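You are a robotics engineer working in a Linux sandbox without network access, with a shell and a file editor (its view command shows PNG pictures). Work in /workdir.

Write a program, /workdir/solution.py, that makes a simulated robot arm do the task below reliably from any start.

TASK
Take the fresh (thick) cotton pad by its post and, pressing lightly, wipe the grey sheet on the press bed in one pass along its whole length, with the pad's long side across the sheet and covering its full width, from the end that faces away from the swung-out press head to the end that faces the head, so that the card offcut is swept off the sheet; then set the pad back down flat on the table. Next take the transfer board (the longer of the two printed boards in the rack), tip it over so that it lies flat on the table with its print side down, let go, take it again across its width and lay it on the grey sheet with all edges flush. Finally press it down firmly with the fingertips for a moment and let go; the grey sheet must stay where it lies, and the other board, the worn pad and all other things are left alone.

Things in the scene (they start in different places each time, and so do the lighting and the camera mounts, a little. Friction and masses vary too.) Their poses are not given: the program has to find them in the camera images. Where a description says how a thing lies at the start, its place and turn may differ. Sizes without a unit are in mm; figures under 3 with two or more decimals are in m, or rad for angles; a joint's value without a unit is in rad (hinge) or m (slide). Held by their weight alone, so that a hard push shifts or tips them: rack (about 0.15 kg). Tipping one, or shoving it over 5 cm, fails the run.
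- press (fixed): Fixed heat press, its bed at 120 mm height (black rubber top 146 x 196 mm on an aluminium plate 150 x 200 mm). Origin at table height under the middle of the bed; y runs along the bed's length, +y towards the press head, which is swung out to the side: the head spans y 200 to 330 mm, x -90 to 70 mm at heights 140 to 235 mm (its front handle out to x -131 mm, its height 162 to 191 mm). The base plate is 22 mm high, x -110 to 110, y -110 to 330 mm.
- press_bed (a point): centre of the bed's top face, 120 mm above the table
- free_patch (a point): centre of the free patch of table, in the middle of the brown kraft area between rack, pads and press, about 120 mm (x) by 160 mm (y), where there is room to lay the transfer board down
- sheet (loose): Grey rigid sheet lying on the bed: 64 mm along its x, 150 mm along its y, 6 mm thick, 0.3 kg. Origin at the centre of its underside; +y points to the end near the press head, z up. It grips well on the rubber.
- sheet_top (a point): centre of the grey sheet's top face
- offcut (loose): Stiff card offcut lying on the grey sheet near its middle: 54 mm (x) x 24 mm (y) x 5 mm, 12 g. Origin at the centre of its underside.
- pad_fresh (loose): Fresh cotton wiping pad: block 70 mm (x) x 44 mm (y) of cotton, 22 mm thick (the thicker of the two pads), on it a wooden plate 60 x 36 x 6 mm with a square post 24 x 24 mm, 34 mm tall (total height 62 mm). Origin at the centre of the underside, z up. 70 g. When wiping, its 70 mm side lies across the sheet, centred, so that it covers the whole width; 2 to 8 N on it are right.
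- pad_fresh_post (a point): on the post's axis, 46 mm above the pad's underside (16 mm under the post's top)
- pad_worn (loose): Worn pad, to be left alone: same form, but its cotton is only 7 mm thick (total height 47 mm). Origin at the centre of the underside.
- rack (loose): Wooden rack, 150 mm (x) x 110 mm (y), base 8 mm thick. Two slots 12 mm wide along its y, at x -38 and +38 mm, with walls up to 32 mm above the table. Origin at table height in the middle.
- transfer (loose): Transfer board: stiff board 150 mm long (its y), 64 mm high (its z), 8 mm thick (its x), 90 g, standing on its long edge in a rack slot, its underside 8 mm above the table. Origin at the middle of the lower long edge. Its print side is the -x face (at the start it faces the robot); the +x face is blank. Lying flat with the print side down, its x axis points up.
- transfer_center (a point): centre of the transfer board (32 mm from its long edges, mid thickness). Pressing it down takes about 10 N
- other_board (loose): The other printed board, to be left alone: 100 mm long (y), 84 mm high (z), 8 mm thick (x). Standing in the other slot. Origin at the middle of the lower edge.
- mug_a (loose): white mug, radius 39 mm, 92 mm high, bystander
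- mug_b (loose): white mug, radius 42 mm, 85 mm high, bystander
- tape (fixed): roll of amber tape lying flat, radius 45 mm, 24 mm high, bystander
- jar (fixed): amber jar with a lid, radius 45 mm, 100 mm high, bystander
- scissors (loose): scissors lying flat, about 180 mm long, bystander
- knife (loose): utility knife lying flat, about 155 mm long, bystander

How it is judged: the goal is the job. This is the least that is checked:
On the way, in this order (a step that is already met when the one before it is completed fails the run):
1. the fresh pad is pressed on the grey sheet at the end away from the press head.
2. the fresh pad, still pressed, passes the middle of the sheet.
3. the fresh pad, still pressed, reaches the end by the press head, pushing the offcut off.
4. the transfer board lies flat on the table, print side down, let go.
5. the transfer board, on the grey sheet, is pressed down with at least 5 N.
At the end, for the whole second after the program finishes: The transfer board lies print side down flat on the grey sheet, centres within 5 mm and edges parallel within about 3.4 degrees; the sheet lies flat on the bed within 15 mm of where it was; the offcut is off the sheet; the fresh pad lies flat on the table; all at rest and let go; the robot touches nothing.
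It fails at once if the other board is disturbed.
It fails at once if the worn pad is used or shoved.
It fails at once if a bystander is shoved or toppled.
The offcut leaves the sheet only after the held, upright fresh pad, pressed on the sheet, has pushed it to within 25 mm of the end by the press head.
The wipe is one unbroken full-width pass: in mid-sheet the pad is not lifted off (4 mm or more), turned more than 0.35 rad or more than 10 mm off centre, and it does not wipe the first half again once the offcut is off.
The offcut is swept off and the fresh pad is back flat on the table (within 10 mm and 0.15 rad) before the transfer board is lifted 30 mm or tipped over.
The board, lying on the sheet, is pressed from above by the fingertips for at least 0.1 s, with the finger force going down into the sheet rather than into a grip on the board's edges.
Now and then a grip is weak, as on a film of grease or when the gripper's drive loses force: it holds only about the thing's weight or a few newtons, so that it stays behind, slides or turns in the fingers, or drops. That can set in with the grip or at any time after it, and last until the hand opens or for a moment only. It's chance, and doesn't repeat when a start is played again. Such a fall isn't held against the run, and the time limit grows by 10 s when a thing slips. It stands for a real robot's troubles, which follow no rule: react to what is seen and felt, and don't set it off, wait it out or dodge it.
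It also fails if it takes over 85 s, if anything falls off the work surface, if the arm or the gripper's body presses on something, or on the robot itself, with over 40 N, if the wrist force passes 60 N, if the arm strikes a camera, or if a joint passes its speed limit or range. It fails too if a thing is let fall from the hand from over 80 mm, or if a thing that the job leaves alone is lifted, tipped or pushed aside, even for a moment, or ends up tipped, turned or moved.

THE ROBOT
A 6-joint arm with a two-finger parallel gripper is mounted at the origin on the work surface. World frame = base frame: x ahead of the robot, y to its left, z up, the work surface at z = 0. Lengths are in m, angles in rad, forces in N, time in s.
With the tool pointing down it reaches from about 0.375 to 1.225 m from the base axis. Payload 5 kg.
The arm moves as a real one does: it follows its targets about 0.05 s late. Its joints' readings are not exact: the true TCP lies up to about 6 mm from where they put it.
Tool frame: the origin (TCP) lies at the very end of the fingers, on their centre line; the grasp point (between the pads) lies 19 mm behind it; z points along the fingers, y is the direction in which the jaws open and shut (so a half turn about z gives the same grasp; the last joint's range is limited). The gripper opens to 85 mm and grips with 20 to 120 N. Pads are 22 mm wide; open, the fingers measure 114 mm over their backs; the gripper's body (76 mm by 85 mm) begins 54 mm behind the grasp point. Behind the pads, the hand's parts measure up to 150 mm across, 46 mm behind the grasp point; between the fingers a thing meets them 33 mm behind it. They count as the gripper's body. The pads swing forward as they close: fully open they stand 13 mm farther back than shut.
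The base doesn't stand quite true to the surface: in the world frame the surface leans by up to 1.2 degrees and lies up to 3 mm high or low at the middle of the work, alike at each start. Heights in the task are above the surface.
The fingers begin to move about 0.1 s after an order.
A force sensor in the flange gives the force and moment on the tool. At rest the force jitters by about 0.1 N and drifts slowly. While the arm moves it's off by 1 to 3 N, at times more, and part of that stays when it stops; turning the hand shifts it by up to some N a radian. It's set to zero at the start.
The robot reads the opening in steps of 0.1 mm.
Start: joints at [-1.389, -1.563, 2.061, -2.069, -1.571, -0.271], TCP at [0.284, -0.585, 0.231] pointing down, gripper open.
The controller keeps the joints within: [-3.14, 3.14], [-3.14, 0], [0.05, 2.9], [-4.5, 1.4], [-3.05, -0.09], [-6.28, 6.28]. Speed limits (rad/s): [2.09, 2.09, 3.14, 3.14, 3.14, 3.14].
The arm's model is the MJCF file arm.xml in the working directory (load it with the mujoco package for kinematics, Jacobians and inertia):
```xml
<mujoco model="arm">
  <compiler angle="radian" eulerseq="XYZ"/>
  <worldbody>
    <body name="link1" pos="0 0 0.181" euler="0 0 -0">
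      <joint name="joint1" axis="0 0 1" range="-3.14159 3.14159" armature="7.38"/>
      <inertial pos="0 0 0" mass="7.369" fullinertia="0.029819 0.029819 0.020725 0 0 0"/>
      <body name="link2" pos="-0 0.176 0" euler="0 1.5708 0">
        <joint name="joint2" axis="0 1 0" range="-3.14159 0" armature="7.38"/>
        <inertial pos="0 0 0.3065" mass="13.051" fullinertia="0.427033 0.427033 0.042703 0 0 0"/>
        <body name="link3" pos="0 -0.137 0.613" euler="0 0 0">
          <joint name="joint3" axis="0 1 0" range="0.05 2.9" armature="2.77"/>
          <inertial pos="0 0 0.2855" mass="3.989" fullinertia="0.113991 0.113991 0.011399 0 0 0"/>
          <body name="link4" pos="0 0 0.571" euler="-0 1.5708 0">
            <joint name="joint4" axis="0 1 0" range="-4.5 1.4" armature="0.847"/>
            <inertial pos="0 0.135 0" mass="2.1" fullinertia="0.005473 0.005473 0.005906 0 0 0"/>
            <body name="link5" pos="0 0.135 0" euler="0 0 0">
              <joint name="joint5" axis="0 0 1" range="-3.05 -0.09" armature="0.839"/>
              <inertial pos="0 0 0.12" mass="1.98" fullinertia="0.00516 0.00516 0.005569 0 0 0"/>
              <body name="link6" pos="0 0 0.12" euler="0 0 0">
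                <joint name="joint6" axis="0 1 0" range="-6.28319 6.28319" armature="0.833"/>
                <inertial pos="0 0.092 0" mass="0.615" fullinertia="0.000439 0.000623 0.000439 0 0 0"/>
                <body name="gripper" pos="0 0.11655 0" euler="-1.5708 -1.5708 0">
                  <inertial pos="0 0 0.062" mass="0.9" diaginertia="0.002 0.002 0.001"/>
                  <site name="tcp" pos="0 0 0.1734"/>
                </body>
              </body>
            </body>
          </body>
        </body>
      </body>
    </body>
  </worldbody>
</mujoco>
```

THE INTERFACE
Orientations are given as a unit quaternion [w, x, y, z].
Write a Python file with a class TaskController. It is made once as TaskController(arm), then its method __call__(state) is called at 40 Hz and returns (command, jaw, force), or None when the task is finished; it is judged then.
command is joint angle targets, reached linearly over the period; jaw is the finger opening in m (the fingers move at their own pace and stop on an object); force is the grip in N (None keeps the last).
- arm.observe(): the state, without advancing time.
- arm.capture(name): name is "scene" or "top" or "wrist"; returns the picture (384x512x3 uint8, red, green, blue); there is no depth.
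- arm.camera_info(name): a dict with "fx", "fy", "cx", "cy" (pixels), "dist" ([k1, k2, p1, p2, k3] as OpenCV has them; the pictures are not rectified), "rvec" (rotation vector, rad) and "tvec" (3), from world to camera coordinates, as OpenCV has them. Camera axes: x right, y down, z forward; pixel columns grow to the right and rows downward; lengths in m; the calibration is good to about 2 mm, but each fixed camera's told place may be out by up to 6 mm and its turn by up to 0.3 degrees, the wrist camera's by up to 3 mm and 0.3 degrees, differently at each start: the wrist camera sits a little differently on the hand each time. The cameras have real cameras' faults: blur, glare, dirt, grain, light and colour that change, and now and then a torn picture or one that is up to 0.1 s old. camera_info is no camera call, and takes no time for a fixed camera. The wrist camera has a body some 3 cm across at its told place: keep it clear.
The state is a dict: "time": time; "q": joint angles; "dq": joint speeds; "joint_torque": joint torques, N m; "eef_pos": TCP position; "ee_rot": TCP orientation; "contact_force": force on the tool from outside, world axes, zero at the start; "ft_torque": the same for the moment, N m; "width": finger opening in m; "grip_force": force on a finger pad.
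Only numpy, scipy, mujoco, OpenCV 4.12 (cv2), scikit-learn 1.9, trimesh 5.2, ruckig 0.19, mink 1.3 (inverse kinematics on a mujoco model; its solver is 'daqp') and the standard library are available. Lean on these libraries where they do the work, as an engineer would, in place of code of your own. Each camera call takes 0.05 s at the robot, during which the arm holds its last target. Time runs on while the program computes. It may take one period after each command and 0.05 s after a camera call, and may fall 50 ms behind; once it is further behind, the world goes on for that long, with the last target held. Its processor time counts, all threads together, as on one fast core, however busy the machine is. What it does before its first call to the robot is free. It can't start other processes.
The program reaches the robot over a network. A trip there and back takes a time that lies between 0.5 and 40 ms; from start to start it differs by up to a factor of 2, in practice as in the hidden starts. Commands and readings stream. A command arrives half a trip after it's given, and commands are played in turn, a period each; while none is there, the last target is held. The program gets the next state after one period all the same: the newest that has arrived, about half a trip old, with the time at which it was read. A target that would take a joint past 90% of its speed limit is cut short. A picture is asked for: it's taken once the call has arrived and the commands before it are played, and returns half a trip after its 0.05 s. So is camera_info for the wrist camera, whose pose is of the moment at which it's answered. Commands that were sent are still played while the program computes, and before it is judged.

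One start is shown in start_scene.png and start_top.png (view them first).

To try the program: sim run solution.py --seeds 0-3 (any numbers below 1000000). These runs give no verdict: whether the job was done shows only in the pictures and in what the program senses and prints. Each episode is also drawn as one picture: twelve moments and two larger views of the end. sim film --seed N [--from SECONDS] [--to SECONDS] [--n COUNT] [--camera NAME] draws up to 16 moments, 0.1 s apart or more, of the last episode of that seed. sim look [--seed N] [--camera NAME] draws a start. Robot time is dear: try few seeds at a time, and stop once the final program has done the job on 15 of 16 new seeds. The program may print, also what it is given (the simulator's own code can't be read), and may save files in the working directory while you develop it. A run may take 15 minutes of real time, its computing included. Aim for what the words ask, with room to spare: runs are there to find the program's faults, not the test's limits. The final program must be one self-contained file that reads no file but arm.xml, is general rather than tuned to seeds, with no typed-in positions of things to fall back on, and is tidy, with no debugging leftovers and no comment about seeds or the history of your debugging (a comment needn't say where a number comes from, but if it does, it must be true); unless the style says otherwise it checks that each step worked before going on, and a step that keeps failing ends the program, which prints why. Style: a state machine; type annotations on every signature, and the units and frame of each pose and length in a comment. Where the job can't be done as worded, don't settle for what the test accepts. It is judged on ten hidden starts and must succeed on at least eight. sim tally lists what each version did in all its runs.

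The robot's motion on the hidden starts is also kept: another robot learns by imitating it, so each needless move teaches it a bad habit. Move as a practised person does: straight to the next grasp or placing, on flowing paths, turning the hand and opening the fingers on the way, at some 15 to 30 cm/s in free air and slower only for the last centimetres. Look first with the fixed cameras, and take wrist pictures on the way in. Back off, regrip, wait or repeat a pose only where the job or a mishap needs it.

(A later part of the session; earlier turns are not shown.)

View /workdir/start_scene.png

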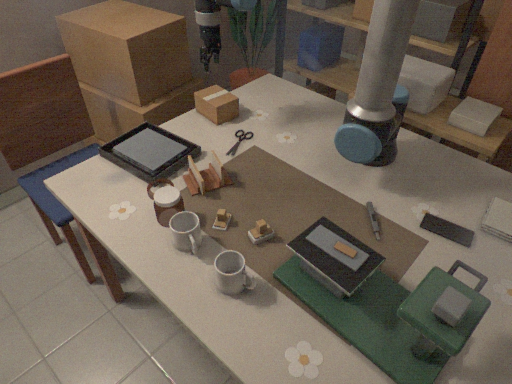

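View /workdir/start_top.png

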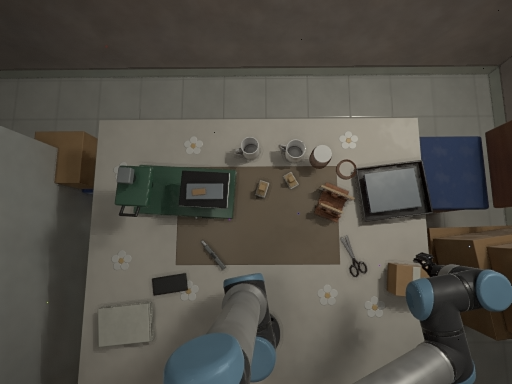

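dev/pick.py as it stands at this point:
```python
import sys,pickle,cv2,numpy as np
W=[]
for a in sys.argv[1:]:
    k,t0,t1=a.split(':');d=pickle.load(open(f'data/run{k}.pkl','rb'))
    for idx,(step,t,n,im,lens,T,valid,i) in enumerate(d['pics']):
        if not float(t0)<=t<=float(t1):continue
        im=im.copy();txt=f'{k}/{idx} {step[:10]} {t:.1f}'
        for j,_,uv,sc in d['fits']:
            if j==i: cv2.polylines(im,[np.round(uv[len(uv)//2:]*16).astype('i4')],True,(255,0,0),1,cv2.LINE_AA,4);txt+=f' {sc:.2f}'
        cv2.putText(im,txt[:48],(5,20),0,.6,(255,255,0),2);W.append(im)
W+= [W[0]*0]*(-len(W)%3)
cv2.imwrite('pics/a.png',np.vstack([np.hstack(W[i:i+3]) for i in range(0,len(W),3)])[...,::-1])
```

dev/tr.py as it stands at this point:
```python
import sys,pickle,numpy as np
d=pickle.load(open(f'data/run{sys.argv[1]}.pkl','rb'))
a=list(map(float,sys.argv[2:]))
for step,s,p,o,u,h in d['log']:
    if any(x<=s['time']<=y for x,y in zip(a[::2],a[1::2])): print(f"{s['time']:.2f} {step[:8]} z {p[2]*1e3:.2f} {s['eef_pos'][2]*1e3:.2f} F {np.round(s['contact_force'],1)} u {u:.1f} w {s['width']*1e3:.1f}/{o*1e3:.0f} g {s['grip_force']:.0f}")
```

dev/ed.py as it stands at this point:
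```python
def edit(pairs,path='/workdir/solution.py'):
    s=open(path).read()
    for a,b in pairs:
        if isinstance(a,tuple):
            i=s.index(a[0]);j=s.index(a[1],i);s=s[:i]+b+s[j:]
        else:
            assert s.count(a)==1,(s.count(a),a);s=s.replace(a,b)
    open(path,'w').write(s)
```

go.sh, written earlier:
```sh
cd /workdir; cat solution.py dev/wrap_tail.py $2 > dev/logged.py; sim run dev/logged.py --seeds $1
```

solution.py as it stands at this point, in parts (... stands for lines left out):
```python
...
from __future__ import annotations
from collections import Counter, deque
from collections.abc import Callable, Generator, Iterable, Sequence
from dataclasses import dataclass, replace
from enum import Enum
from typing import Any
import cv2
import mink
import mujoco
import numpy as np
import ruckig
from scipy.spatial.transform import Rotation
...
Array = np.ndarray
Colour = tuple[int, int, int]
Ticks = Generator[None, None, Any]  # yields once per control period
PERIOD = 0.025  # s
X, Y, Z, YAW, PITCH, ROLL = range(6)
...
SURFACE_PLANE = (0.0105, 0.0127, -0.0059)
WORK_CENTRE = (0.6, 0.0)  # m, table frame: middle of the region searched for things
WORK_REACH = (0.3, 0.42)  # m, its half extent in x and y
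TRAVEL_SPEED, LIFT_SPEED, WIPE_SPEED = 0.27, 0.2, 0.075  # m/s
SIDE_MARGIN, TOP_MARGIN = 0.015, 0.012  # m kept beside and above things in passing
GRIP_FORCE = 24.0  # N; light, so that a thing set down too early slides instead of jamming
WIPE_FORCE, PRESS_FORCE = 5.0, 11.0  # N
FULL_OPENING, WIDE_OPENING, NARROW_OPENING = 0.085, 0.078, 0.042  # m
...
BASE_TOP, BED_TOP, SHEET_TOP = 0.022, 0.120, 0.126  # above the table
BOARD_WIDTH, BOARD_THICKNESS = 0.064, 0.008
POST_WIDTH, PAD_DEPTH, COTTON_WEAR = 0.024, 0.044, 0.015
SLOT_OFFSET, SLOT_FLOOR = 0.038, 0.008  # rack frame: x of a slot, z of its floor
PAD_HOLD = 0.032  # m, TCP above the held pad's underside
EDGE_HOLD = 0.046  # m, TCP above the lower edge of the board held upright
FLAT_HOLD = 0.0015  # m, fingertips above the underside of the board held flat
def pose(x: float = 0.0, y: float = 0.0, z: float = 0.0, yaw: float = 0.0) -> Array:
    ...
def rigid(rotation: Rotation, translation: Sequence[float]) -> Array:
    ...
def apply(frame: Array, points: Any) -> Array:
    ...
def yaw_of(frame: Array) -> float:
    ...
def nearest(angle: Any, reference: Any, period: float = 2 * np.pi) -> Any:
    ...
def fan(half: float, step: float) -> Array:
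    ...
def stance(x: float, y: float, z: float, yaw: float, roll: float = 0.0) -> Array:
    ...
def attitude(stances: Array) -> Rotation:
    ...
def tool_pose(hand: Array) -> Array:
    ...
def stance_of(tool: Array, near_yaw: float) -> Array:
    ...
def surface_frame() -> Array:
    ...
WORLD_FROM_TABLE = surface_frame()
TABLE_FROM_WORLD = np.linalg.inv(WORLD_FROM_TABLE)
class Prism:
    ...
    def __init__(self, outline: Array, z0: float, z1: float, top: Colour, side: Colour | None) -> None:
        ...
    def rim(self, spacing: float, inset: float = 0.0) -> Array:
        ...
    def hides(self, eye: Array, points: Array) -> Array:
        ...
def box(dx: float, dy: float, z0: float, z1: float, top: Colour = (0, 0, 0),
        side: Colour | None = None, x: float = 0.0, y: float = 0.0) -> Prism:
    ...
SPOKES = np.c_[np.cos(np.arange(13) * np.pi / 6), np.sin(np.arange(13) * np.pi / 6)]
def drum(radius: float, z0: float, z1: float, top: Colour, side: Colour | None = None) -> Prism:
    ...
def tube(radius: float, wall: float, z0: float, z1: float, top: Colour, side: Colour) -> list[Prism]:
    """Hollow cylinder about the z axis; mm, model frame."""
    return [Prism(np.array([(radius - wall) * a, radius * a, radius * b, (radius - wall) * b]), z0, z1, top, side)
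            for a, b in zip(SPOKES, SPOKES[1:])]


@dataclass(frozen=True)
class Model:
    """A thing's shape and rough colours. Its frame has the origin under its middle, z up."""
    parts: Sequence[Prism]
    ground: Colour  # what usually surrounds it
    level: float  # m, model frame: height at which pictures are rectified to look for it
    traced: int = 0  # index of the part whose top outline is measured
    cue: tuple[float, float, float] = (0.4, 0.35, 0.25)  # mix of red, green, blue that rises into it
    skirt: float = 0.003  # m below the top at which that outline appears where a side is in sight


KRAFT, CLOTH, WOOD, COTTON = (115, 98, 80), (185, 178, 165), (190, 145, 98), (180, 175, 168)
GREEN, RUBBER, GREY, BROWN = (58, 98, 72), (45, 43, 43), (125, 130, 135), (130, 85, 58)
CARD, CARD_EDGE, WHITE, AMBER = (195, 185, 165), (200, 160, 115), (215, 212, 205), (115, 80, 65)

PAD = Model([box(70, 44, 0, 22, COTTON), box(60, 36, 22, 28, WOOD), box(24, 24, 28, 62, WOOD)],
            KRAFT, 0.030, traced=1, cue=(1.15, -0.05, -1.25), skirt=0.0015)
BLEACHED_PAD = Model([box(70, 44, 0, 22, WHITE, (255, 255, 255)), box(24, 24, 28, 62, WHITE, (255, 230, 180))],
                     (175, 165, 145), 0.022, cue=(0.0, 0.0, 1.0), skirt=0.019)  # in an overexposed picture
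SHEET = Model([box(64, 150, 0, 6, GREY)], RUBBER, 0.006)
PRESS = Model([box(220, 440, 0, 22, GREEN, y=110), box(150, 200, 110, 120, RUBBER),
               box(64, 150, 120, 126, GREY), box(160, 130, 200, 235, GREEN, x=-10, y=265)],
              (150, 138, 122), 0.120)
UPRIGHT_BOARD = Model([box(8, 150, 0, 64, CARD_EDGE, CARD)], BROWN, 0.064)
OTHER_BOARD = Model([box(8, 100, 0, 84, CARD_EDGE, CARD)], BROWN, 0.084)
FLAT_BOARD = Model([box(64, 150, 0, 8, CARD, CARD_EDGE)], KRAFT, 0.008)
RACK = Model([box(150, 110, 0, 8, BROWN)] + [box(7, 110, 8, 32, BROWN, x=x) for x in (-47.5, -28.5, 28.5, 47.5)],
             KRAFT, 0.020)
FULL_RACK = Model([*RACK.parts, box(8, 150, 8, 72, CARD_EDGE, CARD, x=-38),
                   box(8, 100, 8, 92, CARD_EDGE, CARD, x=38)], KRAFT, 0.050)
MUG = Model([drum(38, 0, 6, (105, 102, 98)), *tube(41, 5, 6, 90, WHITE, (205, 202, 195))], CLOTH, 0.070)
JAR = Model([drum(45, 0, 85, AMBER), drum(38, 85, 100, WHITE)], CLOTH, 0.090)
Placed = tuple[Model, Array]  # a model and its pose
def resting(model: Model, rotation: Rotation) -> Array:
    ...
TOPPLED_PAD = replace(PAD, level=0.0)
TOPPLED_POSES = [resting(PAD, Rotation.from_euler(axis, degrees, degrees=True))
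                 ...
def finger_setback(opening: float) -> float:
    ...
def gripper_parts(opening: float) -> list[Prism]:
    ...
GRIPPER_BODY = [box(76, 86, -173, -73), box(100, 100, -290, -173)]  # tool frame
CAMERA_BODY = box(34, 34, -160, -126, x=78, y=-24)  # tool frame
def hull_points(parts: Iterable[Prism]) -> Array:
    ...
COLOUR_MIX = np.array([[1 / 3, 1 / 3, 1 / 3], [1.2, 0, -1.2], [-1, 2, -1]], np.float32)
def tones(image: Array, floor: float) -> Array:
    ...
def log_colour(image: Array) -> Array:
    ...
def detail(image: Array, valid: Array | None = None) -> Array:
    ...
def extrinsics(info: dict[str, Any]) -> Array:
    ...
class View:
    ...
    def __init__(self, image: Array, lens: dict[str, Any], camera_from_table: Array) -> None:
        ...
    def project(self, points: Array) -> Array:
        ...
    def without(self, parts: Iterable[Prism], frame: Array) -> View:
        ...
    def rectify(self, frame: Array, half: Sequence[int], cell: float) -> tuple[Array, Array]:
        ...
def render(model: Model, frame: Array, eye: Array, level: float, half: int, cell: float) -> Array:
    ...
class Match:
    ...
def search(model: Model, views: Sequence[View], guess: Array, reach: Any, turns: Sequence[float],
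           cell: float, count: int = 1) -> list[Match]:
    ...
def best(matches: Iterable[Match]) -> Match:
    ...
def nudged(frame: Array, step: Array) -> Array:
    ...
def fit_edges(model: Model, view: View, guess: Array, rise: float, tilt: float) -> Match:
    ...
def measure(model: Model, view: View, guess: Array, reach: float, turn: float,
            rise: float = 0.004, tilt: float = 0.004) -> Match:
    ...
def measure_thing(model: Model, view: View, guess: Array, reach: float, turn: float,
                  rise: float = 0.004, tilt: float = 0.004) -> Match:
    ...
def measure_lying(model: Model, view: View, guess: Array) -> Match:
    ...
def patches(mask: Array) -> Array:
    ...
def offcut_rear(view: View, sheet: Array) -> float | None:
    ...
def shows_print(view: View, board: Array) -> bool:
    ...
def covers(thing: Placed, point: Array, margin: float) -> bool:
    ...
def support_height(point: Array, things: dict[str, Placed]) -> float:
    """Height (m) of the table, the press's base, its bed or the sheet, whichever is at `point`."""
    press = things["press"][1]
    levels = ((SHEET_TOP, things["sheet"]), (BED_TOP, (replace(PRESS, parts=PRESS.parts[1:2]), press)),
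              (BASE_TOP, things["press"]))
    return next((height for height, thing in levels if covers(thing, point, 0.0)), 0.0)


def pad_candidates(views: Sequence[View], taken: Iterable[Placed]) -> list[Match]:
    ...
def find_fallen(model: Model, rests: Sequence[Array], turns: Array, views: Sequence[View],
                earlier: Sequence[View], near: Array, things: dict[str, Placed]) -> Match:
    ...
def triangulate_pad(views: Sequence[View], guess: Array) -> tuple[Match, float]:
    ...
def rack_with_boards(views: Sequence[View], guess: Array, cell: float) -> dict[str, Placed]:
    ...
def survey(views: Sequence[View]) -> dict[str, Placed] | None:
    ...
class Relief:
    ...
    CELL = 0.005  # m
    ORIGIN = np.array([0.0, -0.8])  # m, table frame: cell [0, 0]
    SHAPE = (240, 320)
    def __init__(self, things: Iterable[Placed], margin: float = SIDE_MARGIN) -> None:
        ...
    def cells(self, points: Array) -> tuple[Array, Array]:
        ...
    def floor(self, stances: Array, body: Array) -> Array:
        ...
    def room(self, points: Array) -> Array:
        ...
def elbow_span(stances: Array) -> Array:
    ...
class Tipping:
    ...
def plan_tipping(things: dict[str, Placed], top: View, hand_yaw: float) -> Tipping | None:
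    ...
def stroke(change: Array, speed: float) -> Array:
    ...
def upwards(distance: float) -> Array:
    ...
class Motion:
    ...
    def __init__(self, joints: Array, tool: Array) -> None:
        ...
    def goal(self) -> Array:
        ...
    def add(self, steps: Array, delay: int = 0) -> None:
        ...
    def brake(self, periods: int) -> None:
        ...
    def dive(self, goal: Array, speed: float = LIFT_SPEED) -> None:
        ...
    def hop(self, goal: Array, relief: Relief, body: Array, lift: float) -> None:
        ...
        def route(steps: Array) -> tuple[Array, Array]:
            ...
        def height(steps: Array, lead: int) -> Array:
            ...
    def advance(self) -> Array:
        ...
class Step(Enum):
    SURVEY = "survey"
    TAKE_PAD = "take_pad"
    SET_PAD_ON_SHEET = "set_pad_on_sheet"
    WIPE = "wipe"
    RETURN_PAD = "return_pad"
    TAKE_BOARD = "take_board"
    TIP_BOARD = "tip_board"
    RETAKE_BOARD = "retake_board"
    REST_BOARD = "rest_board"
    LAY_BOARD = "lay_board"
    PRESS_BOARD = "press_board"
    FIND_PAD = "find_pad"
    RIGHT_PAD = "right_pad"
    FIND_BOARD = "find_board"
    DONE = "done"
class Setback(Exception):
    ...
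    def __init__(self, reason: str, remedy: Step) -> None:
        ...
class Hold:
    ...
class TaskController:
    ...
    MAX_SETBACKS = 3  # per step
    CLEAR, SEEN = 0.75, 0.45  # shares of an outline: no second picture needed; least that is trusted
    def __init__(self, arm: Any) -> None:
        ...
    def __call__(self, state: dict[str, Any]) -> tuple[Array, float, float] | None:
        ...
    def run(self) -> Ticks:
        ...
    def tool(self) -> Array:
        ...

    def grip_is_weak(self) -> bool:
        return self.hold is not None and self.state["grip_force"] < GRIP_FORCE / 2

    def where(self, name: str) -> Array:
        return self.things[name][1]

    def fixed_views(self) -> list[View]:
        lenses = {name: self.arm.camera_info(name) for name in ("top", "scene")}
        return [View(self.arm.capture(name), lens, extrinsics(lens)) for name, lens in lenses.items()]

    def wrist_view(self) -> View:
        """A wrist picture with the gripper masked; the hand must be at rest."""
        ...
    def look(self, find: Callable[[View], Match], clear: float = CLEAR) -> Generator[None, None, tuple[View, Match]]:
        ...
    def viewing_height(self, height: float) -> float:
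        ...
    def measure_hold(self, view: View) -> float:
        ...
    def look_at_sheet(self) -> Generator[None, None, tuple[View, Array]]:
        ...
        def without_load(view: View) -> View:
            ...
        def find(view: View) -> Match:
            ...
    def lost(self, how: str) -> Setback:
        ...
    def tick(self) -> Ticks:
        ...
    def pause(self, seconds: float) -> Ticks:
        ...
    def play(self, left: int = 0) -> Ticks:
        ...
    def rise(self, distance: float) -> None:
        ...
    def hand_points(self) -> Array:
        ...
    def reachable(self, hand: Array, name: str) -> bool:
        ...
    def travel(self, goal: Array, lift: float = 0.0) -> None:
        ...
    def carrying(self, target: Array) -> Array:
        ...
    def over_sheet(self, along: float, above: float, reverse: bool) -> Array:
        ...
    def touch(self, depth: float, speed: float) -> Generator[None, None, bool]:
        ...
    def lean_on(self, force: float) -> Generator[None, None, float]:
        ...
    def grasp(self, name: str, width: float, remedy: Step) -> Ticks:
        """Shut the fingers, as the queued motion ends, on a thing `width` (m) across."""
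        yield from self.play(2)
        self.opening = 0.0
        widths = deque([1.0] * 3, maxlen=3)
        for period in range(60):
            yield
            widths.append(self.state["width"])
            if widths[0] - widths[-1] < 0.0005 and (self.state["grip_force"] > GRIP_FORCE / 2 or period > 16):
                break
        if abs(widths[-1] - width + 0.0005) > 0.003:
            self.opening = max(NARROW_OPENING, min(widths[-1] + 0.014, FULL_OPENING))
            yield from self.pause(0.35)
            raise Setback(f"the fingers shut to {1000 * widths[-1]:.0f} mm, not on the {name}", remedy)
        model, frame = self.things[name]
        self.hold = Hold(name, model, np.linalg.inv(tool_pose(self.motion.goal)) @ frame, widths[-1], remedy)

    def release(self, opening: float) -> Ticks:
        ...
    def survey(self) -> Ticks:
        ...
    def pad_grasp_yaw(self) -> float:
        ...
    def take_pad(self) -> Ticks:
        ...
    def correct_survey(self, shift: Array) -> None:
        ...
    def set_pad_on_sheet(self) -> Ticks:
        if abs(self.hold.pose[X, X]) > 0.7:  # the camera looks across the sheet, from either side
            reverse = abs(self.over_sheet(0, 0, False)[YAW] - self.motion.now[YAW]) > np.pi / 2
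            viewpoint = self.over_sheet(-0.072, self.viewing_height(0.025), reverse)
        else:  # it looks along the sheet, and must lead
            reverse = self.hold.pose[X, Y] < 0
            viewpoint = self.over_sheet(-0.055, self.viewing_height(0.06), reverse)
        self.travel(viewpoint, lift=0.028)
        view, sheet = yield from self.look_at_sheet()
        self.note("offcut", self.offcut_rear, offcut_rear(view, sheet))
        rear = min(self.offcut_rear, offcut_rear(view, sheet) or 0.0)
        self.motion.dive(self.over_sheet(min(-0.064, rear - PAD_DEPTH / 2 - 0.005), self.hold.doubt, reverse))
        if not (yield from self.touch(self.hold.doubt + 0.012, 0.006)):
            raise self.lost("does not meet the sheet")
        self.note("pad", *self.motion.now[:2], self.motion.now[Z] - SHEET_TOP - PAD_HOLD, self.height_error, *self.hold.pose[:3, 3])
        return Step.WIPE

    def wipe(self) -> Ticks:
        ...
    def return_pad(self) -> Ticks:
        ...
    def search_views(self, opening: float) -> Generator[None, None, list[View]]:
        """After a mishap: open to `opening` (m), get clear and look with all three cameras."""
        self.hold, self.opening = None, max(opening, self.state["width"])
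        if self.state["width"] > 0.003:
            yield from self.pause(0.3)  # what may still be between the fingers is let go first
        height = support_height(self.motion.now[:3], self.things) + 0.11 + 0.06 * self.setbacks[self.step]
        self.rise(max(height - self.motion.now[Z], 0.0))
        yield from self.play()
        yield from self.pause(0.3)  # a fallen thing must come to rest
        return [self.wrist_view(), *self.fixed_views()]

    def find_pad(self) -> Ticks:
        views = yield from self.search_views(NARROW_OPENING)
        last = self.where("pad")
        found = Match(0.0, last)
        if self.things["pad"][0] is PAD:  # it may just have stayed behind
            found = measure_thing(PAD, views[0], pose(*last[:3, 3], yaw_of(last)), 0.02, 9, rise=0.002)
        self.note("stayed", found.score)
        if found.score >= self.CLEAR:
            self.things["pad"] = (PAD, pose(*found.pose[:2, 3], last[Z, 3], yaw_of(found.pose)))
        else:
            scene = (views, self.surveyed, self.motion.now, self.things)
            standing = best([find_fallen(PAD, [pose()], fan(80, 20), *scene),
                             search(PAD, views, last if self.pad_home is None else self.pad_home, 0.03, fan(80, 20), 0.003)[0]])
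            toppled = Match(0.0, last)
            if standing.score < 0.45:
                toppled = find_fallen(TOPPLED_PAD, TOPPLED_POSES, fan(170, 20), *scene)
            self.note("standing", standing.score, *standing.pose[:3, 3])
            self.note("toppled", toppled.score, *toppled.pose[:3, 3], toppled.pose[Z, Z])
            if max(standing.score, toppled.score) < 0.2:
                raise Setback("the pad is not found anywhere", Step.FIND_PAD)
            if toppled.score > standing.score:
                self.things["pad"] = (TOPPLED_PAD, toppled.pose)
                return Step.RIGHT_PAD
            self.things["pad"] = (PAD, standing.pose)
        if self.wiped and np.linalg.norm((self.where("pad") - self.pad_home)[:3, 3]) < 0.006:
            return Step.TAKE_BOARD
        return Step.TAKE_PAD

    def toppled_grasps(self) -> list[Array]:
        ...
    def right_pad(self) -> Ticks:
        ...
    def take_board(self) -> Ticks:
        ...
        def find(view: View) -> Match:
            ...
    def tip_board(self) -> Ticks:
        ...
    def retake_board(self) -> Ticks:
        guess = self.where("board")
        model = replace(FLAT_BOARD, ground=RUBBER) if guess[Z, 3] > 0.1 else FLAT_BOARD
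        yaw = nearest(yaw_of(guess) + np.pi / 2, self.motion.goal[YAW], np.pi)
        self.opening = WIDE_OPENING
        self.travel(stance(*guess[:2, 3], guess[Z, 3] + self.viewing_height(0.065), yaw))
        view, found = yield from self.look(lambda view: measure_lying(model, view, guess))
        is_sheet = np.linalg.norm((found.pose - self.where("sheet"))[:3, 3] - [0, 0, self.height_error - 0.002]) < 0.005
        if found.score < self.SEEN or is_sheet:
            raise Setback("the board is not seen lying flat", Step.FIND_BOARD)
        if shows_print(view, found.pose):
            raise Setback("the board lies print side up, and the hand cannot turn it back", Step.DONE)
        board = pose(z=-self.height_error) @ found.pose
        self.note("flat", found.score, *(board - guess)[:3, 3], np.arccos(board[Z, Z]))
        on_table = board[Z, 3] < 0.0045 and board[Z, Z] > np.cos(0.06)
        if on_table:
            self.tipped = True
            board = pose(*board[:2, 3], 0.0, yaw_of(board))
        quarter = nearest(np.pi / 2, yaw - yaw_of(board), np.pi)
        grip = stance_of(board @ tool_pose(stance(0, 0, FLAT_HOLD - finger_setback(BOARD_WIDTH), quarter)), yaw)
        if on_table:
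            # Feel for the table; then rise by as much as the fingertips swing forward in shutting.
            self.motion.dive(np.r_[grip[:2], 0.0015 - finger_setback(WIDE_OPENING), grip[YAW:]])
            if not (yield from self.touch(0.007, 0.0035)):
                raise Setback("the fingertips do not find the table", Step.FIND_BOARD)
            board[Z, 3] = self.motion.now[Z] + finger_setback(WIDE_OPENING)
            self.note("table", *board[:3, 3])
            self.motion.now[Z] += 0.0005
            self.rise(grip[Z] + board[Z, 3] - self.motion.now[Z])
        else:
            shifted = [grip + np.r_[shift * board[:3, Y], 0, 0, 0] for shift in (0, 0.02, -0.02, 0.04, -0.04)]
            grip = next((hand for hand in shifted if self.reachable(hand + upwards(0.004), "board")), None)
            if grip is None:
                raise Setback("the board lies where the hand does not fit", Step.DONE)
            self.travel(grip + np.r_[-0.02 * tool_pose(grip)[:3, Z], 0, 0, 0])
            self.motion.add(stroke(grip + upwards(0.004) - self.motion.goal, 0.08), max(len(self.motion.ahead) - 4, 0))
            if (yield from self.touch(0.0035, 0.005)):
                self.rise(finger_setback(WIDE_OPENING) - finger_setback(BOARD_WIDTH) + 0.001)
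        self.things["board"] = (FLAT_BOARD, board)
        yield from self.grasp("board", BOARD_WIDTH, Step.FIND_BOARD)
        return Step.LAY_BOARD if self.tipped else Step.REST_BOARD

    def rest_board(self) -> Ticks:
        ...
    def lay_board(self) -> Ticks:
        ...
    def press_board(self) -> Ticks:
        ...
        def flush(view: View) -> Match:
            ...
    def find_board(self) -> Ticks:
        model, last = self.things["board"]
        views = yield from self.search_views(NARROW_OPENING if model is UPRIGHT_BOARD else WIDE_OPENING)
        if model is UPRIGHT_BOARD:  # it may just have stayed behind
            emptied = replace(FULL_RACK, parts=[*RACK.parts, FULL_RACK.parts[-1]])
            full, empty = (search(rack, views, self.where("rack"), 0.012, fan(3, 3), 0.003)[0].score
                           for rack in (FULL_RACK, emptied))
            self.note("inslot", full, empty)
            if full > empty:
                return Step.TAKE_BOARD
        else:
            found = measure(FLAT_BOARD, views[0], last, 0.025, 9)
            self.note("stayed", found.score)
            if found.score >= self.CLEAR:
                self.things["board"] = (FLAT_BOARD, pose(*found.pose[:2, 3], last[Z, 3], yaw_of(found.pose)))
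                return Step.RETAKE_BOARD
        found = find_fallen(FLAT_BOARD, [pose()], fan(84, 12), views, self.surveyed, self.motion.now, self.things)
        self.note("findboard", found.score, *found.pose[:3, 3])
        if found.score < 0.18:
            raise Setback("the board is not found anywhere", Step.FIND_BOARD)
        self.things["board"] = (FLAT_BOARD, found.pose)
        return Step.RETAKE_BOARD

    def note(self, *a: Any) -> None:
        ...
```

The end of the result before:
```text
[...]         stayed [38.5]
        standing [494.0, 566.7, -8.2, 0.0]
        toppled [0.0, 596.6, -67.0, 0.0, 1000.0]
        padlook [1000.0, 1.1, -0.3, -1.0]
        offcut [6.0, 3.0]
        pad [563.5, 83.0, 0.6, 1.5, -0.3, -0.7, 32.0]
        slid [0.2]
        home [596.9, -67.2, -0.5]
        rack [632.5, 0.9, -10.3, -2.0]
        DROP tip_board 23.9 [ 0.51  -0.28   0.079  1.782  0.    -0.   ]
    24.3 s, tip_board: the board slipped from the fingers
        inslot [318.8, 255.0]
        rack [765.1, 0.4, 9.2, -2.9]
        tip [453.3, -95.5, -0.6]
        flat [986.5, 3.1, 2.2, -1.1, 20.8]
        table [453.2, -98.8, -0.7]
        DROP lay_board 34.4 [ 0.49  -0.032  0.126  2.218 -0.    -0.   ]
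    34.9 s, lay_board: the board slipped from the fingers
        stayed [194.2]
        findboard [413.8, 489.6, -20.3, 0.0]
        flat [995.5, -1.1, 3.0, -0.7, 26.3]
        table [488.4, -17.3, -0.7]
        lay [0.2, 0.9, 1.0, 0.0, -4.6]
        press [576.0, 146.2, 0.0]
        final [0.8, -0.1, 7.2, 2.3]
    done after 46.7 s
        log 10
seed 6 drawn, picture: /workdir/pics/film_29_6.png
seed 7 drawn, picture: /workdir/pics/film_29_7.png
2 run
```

```bash
cd /workdir; python dev/pick.py 11:7:15.5 11:40:49
```

View /workdir/pics/a.png

```bash
cd /workdir; python dev/tr.py 11 45.9 47.3 | awk 'NR%2'; python dev/tr.py 11 11.3 12.3 | awk 'NR%3==0'
```

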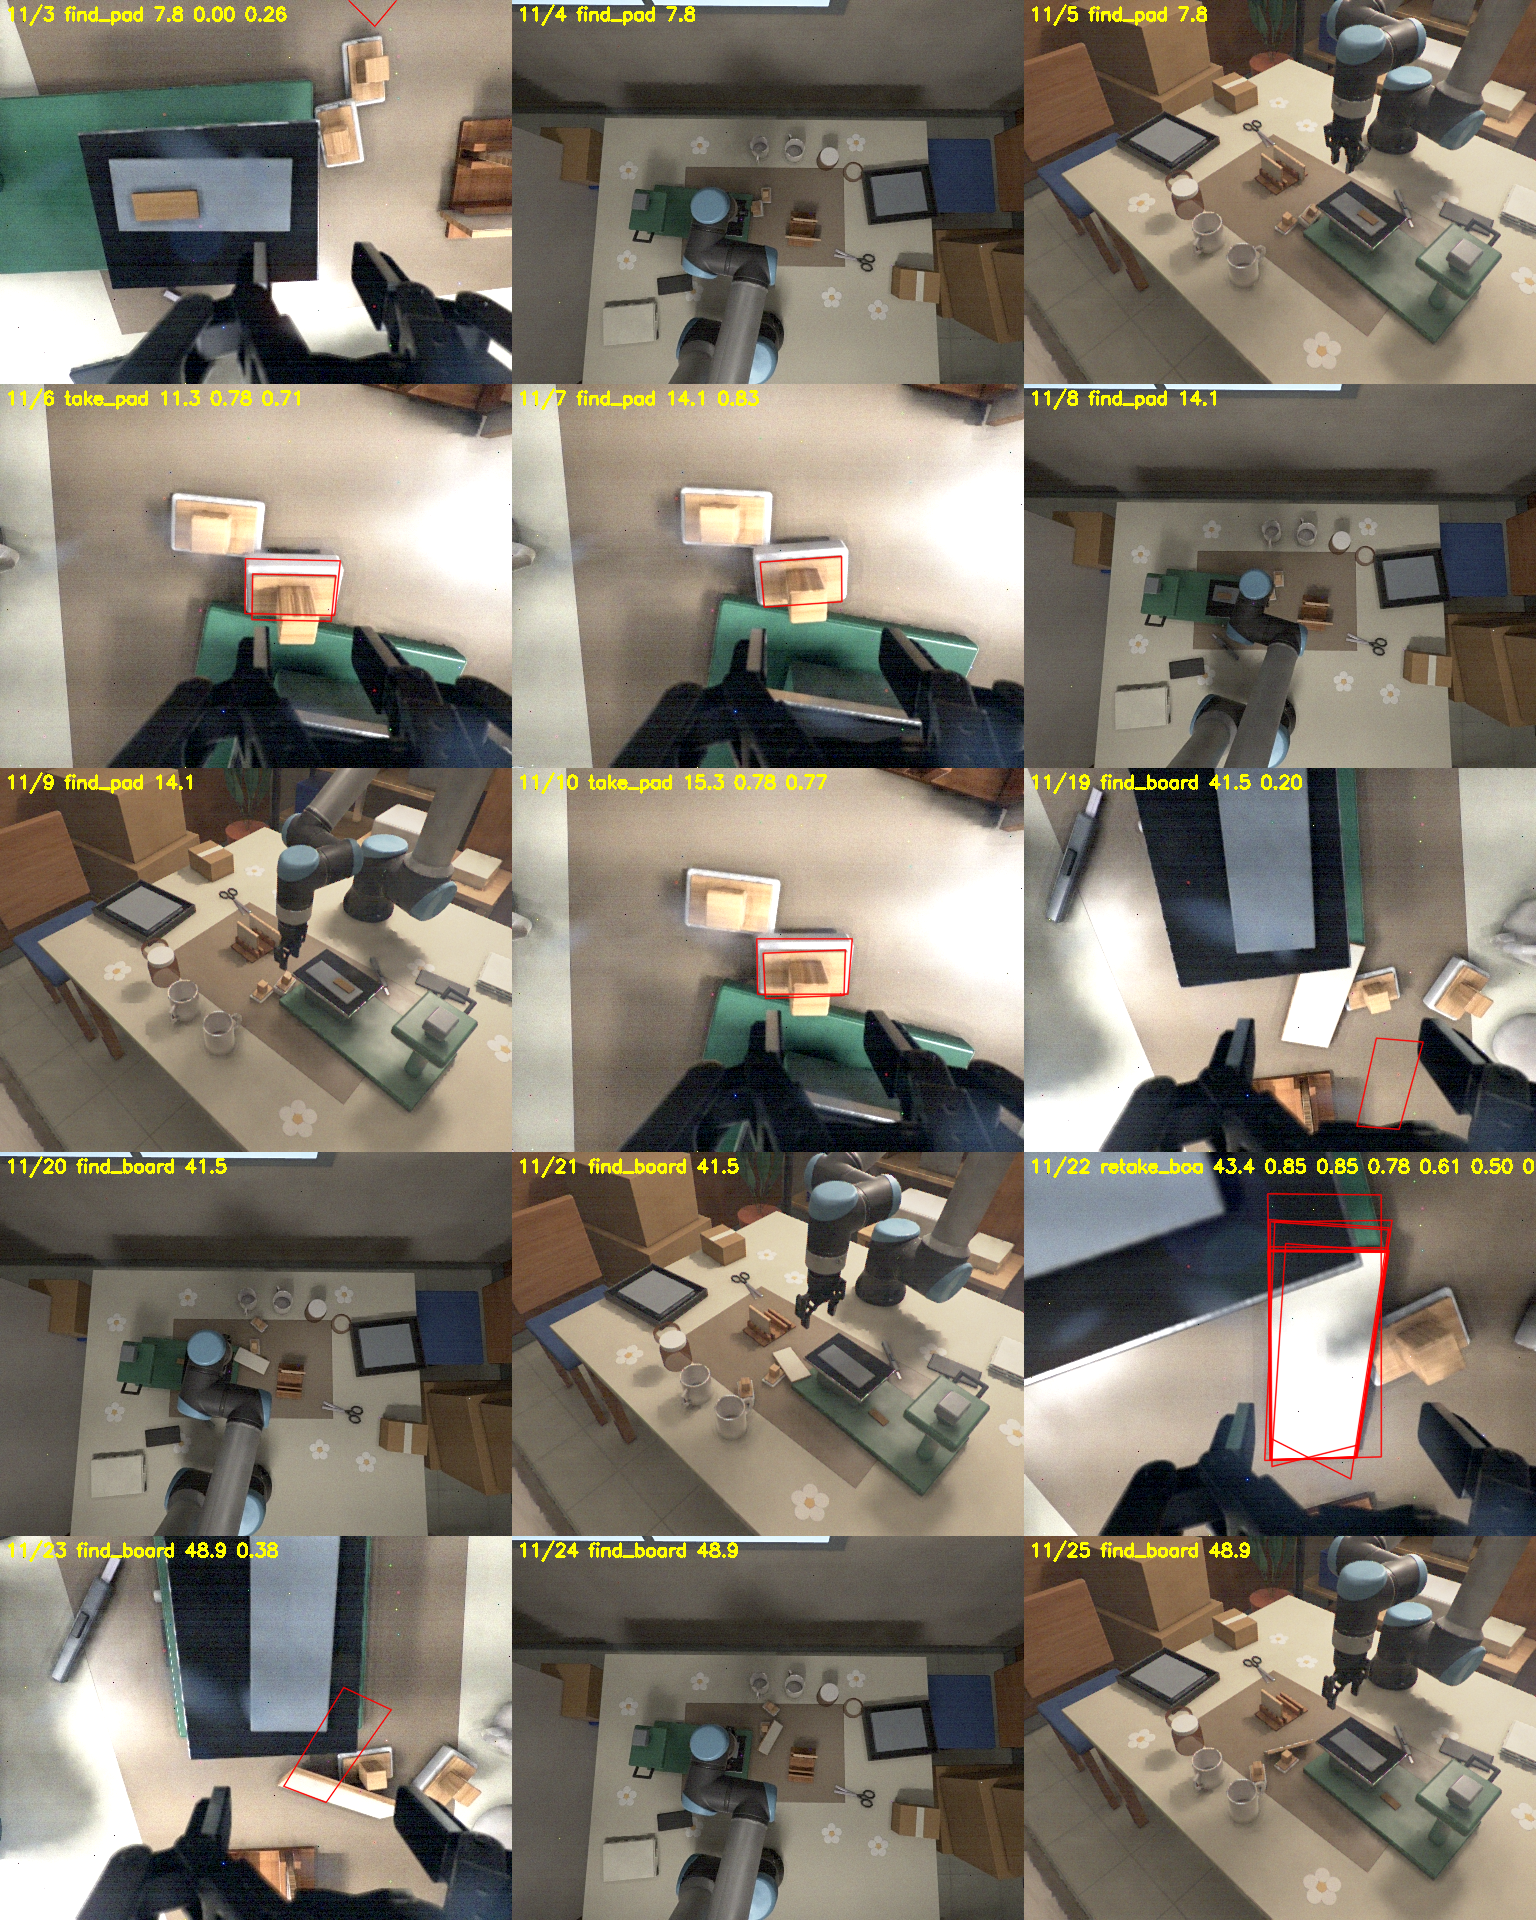

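```text
45.90 lay_boar z 1.91 1.03 F [-4.9 -4.1  3.2] u -0.0 w 63.2/0 g 26
45.95 lay_boar z 2.91 1.04 F [-4.8 -4.2  2.9] u -0.0 w 63.2/0 g 26
46.00 lay_boar z 5.63 1.17 F [-5.2 -4.6 -0.5] u -0.0 w 63.1/0 g 26
46.05 lay_boar z 10.72 2.02 F [-5.5 -4.1 -2.3] u -0.0 w 63.1/0 g 27
46.10 lay_boar z 18.14 4.53 F [-5.5 -4.  -3.4] u -0.0 w 63.1/0 g 27
46.15 lay_boar z 27.20 9.37 F [-5.6 -3.5 -2.8] u -0.0 w 63.1/0 g 27
46.20 lay_boar z 37.03 16.60 F [-4.8 -4.1 -3. ] u -0.0 w 63.1/0 g 27
46.25 lay_boar z 46.96 25.60 F [-4.8 -4.4 -2.5] u -0.0 w 63.1/0 g 27
46.30 lay_boar z 56.90 35.51 F [-5.5 -5.  -1.7] u -0.0 w 63.1/0 g 27
46.35 lay_boar z 66.83 45.61 F [-6.4 -4.3 -1.4] u -0.0 w 63.1/0 g 27
46.40 lay_boar z 76.77 55.64 F [-5.6 -4.4 -1.3] u -0.0 w 63.1/0 g 27
46.45 lay_boar z 86.70 65.63 F [-5.  -5.2 -0.6] u -0.0 w 63.1/0 g 27
46.50 lay_boar z 96.64 75.58 F [-5.7 -4.8 -2.3] u -0.0 w 63.1/0 g 27
46.55 lay_boar z 106.57 85.47 F [-5.  -4.6 -3.5] u -0.0 w 63.1/0 g 27
46.60 lay_boar z 116.50 95.36 F [-4.6 -3.9 -4. ] u -0.0 w 63.1/0 g 27
46.65 lay_boar z 126.05 105.27 F [-6.2 -5.2 -4.3] u -0.0 w 63.0/0 g 27
46.70 lay_boar z 134.40 115.21 F [-5.5 -5.5 -3.9] u -0.0 w 63.0/0 g 27
46.75 lay_boar z 140.71 124.82 F [-6.4 -8.2 -3.1] u -0.0 w 63.0/0 g 27
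46.80 lay_boar z 144.57 133.38 F [-5.2 -8.  -2.3] u -0.0 w 62.9/0 g 27
46.85 lay_boar z 146.32 140.01 F [-4.4 -7.5 -2.1] u -0.0 w 62.9/0 g 27
46.90 lay_boar z 146.78 144.23 F [-3.8 -8.3 -3. ] u -0.0 w 62.8/0 g 27
46.95 lay_boar z 146.80 146.24 F [-4.5 -8.  -2.7] u -0.0 w 62.8/0 g 27
47.00 lay_boar z 146.80 146.85 F [-4.7 -8.7 -0.8] u -0.0 w 62.8/0 g 26
47.05 lay_boar z 146.80 146.94 F [-5.2 -7.1 -0.7] u -0.0 w 62.6/0 g 26
47.10 lay_boar z 146.80 146.95 F [-4.9 -8.  -2.7] u -0.0 w 62.5/0 g 27
47.15 lay_boar z 146.80 146.99 F [-5.3 -8.6 -3. ] u -0.0 w 62.3/0 g 26
47.20 lay_boar z 146.80 147.10 F [-5.4 -7.5 -2.1] u -0.0 w 62.0/0 g 25
47.25 lay_boar z 146.80 147.24 F [-5.3 -4.  -1.2] u -0.0 w 57.5/0 g 0
47.30 lay_boar z 146.80 147.31 F [-4.9 -3.9 -1.2] u -0.0 w 49.9/0 g 0
11.45 take_pad z 104.54 105.01 F [ 0.8 -1.   0.5] u 0.0 w 42.0/42 g 0
11.53 take_pad z 101.34 104.89 F [ 1.1 -1.   1. ] u 0.0 w 42.0/42 g 0
11.60 take_pad z 93.17 103.09 F [ 0.8 -1.3  1.4] u 0.0 w 42.0/42 g 0
11.68 take_pad z 80.56 96.99 F [ 1.5 -1.   2. ] u 0.0 w 42.0/42 g 0
11.75 take_pad z 66.06 85.85 F [ 1.6 -0.7  1.7] u 0.0 w 42.0/42 g 0
11.82 take_pad z 51.89 71.64 F [ 1.8 -1.   0.8] u 0.0 w 42.0/42 g 0
11.90 take_pad z 40.52 56.95 F [ 0.3 -0.9  0.7] u 0.0 w 42.0/42 g 0
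11.97 take_pad z 34.12 44.11 F [ 0.4 -1.5 -0.5] u 0.0 w 42.0/42 g 0
12.05 take_pad z 32.14 35.63 F [ 0.4 -0.9 -0.9] u 0.0 w 42.0/42 g 0
12.12 take_pad z 32.00 32.59 F [-6.  -0.3 25.8] u 0.0 w 42.0/0 g 13
12.20 take_pad z 32.00 32.58 F [-4.9  0.1 20.3] u 0.0 w 42.0/56 g 10
12.28 take_pad z 32.00 33.22 F [ 5.3  2.6 20.9] u 0.0 w 33.8/56 g 10
```

```bash
cd /workdir; cat > dev/e8.py <<'E'
from ed import edit
edit([
('UPRIGHT_BOARD = Model(','BED = replace(PRESS, parts=PRESS.parts[1:2])\nUPRIGHT_BOARD = Model('),
('''    press = things["press"][1]
    levels = ((SHEET_TOP, things["sheet"]), (BED_TOP, (replace(PRESS, parts=PRESS.parts[1:2]), press)),
              (BASE_TOP, things["press"]))
''','''    levels = ((SHEET_TOP, things["sheet"]), (BED_TOP, (BED, things["press"][1])), (BASE_TOP, things["press"]))
'''),
('''            if widths[0] - widths[-1] < 0.0005 and (self.state["grip_force"] > GRIP_FORCE / 2 or period > 16):''',
'''            if widths[0] - widths[-1] < 0.0005 and period > (7 if self.state["grip_force"] > GRIP_FORCE / 2 else 16):'''),
('''        if not (yield from self.touch(self.hold.doubt + 0.012, 0.006)):
            raise self.lost("does not meet the sheet")
''','''        highest = self.motion.goal[Z] + 0.0015
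        if not (yield from self.touch(self.hold.doubt + 0.012, 0.006)):
            raise self.lost("does not meet the sheet")
        if self.motion.now[Z] > highest:
            raise self.lost("hangs low or askew in the fingers")
'''),
('''        self.hold, self.opening = None, max(opening, self.state["width"])
        if self.state["width"] > 0.003:
            yield from self.pause(0.3)  # what may still be between the fingers is let go first
''','''        if self.hold and self.state["width"] > self.hold.width - 0.003:
            yield from self.release(opening)
            yield from self.pause(0.2)
        self.hold, self.opening = None, max(opening, self.opening)
'''),
('''            found = measure_thing(PAD, views[0], pose(*last[:3, 3], yaw_of(last)), 0.02, 9, rise=0.002)
''','''            found = measure_thing(PAD, views[0], last, 0.02, 9, rise=0.002)
'''),
('''        last = self.where("pad")
        found = Match(0.0, last)
''','''        last = self.last_place("pad")
        found = Match(0.0, last)
'''),
('''        model, last = self.things["board"]
        views = yield from self.search_views(NARROW_OPENING if model is UPRIGHT_BOARD else WIDE_OPENING)
''','''        model = self.things["board"][0]
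        views = yield from self.search_views(NARROW_OPENING if model is UPRIGHT_BOARD else WIDE_OPENING)
'''),
('''            found = measure(FLAT_BOARD, views[0], last, 0.025, 9)
''','''            last = self.last_place("board")
            found = measure(FLAT_BOARD, views[0], last, 0.025, 9)
'''),
('''    def fixed_views(self)''','''    def last_place(self, name: str) -> Array:
        """Pose of a thing if it rests flat where it was last put or taken from."""
        x, y, z = self.where(name)[:3, 3]
        support = support_height(np.array([x, y, z]), self.things)
        return pose(x, y, support if support < z + 0.01 else 0.0, yaw_of(self.where(name)))

    def fixed_views(self)'''),
('''        return Step.LAY_BOARD if self.tipped else Step.REST_BOARD
''','''        yield from self.draw_out()
        return Step.LAY_BOARD if self.tipped else Step.REST_BOARD

    def draw_out(self) -> Ticks:
        """If an end of the held board is under the press's bed, slide it out lengthwise."""
        board, bed = self.where("board"), (BED, self.where("press"))
        if board[Z, 3] > BED_TOP / 2 or not covers(bed, board[:3, 3], 0.085):
            return
        away = board[:3, Y] * [1, 1, 0] * np.sign(board[:2, Y] @ (board - bed[1])[:2, 3])
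        rim = apply(board, FLAT_BOARD.parts[0].rim(0.02)[:, :3])
        distance = next((d for d in np.arange(0, 0.1, 0.01) if not any(covers(bed, p + d * away, 0.008) for p in rim)), 0.1)
        if distance:
            self.rise(0.005)
            self.motion.add(stroke(np.r_[distance * away, 0, 0, 0], 0.1), 4)
            yield from self.play()
'''),
])
E
(cd dev; python e8.py); cat dev/inj_drop.py > dev/inj_topple.py; cat >> dev/inj_topple.py <<'E'
_orig=TaskController.set_pad_on_sheet
def _topple(s):
    if getattr(s,'toppled_once',0): return (yield from _orig(s))
    s.toppled_once=1;g=s.tipping.release.copy();g[:2]=s.tipping.lying[:2,3];g[Z]=.075;g[ROLL]*=1.3
    s.travel(g,lift=.03);yield from s.play();yield from s.pause(.2)
    keep=s.things['pad'];yield from s.release(.06);s.things['pad']=keep;yield from s.pause(.5)
    s.motion.add(stroke(stance(*g[:2],.15,g[YAW])-g,.2));yield from s.play()
    raise Setback('DEV toppled',Step.FIND_PAD)
TaskController.set_pad_on_sheet=_topple
E
echo '{"tip_board":1.1}' > dev/drop.json; bash dev/go.sh 9-10 dev/inj_topple.py
```

```text
seed 9: ran (39.7 s, 1.75 s of it while the program computed)
  peaks (forces smoothed over 0.04 s; joint_speed as a share of its limit): {'wrist_N': 29.95, 'joint_speed': 0.67}
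  printed:
        padlook [1000.0, -5.7, -0.3, -1.7]
    10.3 s, set_pad_on_sheet: DEV toppled
        stayed [0.0]
        standing [485.8, 474.1, -91.1, 0.0]
        toppled [0.0, 661.3, 14.7, 0.0, 1000.0]
        padlook [1000.0, 2.7, -0.0, -1.7]
        offcut [-36.0, -35.0]
        pad [623.4, 161.0, 0.3, 0.8, 0.3, 1.6, 32.0]
        slid [0.0]
        home [660.0, 13.6, 2.7]
        rack [773.6, 1.7, 1.3, 0.8]
        DROP tip_board 27.2 [ 0.47  -0.124  0.152 -2.552  0.     0.412]
    27.6 s, tip_board: the board slipped from the fingers
        inslot [252.7, 432.7]
        findboard [637.4, 471.1, -78.3, 0.0]
        flat [1000.0, -1.5, -2.2, -1.5, 12.4]
        table [469.6, -80.5, -0.6]
        lay [0.2, 1.2, 1.0, 0.0, -4.6]
        press [600.3, 221.2, 0.0]
        final [0.7, -0.0, 6.1, 1.3]
    done after 38.3 s
        log 13
seed 10: ran (31.52 s, 3.27 s of it while the program computed)
  peaks (forces smoothed over 0.04 s; joint_speed as a share of its limit): {'wrist_N': 6.3, 'joint_speed': 0.88}
  printed:
        padlook [1000.0, 2.5, 2.3, -4.6]
    9.5 s, set_pad_on_sheet: DEV toppled
        stayed [0.0]
        standing [369.8, 488.7, -24.7, 0.0]
        toppled [187.7, 425.7, -21.7, 35.0, 0.0]
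        padlook [987.7, 0.2, 0.0, -1.8]
        offcut [14.0, 14.0]
        pad [557.9, 98.1, 0.3, -0.4, 0.5, -1.8, 32.0]
        slid [-0.1]
        home [702.6, -40.1, -0.4]
        rack [415.7, -0.9, -0.1, 1.7]
        DROP tip_board 26.2 [ 0.477 -0.099  0.128  2.416  0.    -0.527]
    26.7 s, tip_board: the board slipped from the fingers
        inslot [178.9, 315.2]
        findboard [535.4, 515.9, -25.2, 0.0]
    29.9 s, retake_board: the board lies print side up, and the hand cannot turn it back
    giving up in retake_board: the board lies print side up, and the hand cannot turn it back
        log 12
seed 9 drawn, picture: /workdir/pics/film_31_9.png
seed 10 drawn, picture: /workdir/pics/film_31_10.png
2 run
```

```bash
cd /workdir; python - <<'E'
import pickle,numpy as np
for k in (12,13,11):
    d=pickle.load(open(f'data/run{k}.pkl','rb'))
    t=np.array([l[1]['time'] for l in d['log']]);dq=np.array([l[1]['dq'] for l in d['log']])/[2.09,2.09,3.14,3.14,3.14,3.14];i=abs(dq).max(1).argmax();print(k,t[i],d['log'][i][0],dq[i].round(2),d['log'][i][2].round(2),max(l[1]['q'][2] for l in d['log']))
d=pickle.load(open('data/run13.pkl','rb'));L=[l for l in d['log'] if l[0]=='return_pad'];print(L[0][1]['time'],L[-1][1]['time'])
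for step,s,p,o,u,h in L[::5][:-5]+L[-22:]:print(f"{s['time']:.2f} z {p[2]*1e3:.2f} {s['eef_pos'][2]*1e3:.2f} F {np.round(s['contact_force'],1)} u {u:.1f} w {s['width']*1e3:.1f} g {s['grip_force']:.0f}")
E
sim tally | tail -5; python dev/pick.py 12:29:30 13:17:24
```

View /workdir/pics/a.png

```text
12 6.7917 set_pad_on_sheet [-0.4  -0.1  -0.    0.68  0.22 -0.88] [ 0.5  -0.05  0.08  2.48  0.   -0.8 ] 2.635512631103794
13 27.525 tip_board [ 0.44  0.3  -0.05  0.04 -0.39  0.67] [ 0.47 -0.08  0.13 -2.99  0.    0.62] 2.6493590307098396
11 33.7667 tip_board [ 0.22  0.6   0.04 -0.74 -0.09  0.32] [ 0.59 -0.16  0.1   1.12  0.   -0.59] 2.588426608692125
19.1583 21.55
19.16 z 158.05 162.16 F [-5.1  0.9  2. ] u -0.7 w 23.6 g 24
19.38 z 161.63 161.93 F [-4.5  1.3 -1.1] u 4.4 w 24.0 g 6
19.50 z 173.91 166.17 F [-5.   1.4 -2.2] u 4.2 w 22.8 g 75
19.62 z 184.95 178.99 F [-6.4  1.8 -0.8] u 3.9 w 22.8 g 75
19.75 z 187.04 189.52 F [-5.6  3.2  0.8] u 1.4 w 22.8 g 75
19.88 z 187.04 190.84 F [-5.7  3.5 -0.7] u 0.1 w 22.8 g 75
20.00 z 187.04 190.30 F [-5.6  2.2 -1. ] u -0.5 w 22.8 g 75
20.12 z 187.04 189.98 F [-4.3  3.6 -1.9] u -0.9 w 22.8 g 75
20.25 z 187.04 189.68 F [-4.7  2.4 -1.2] u -0.9 w 22.8 g 75
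20.38 z 185.92 189.37 F [-4.4  4.2 -1.8] u -1.1 w 22.8 g 75
20.50 z 174.90 187.46 F [-2.8  2.7  0.3] u -0.9 w 22.8 g 75
20.62 z 152.33 174.83 F [-1.4  3.9 -1. ] u -0.9 w 22.8 g 75
20.75 z 127.68 151.06 F [-2.7  2.1 -0.2] u -0.9 w 22.8 g 75
20.88 z 103.04 125.92 F [-2.5  2.1 -0.3] u -0.9 w 22.8 g 75
21.02 z 73.47 96.19 F [-1.5  2.  -0.7] u -0.9 w 22.8 g 75
21.05 z 68.55 91.26 F [-2.4  2.2  0.2] u -0.8 w 22.8 g 75
21.07 z 63.63 86.33 F [-2.3  2.9 -0.3] u -0.8 w 22.8 g 75
21.10 z 58.81 81.41 F [-2.5  3.  -0.6] u -0.8 w 22.8 g 75
21.12 z 54.19 76.48 F [-2.5  3.3 -1.4] u -0.8 w 22.8 g 75
21.15 z 49.88 71.56 F [-2.9  3.3 -1.4] u -0.8 w 22.8 g 75
21.18 z 45.98 66.65 F [-2.8  3.2 -1.8] u -0.8 w 22.8 g 75
21.20 z 42.59 61.80 F [-2.3  3.5 -1.3] u -0.8 w 22.8 g 75
21.23 z 39.79 57.09 F [-2.9  3.1 -2.4] u -0.8 w 22.8 g 75
21.25 z 37.61 52.62 F [-2.3  3.1 -2.1] u -0.8 w 22.8 g 75
21.27 z 36.02 48.56 F [-2.3  3.2 -2.1] u -0.8 w 22.8 g 75
21.30 z 34.95 44.87 F [-2.5  3.  -2.5] u -0.8 w 22.8 g 75
21.32 z 34.16 41.73 F [-2.5  2.8 -2.8] u -0.8 w 22.8 g 75
21.35 z 33.68 39.28 F [-3.6  2.8 -2.2] u -0.8 w 22.8 g 75
21.38 z 33.40 37.35 F [-2.8  2.6 -2.3] u -0.8 w 22.8 g 75
21.40 z 34.69 35.98 F [-5.4  3.7  4. ] u -0.8 w 22.8 g 76
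21.43 z 34.69 35.49 F [-11.1   5.1  32. ] u -0.8 w 22.8 g 79
21.45 z 34.69 35.53 F [-11.7   5.   31.7] u -0.8 w 22.8 g 79
21.48 z 34.69 35.68 F [-6.7  5.1 17.7] u -0.8 w 22.8 g 78
21.50 z 34.69 35.92 F [-3.2  3.  -0.8] u -0.8 w 22.8 g 75
21.52 z 34.69 36.01 F [-3.1  3.7 -0.9] u -0.8 w 22.8 g 75
21.55 z 34.69 36.03 F [-3.1  3.8 -1. ] u -0.8 w 23.3 g 43
version 6, dev/logged.py: 4 runs, on seeds 0,3-5; peak wrist force 20 N, highest fall 56 mm, largest shift of a thing to be left alone 0 mm
version 7, dev/logged.py: 2 runs, on seeds 6-7; peak wrist force 9 N, highest fall 85 mm, largest shift of a thing to be left alone 19 mm
version 8, dev/logged.py: 2 runs, on seeds 6-7; peak wrist force 22 N, highest fall 86 mm, largest shift of a thing to be left alone 10 mm
version 9, dev/logged.py: 2 runs, on seeds 9-10; peak wrist force 30 N, highest fall 52 mm, largest shift of a thing to be left alone 1 mm
The program as it stands hasn't run.
```

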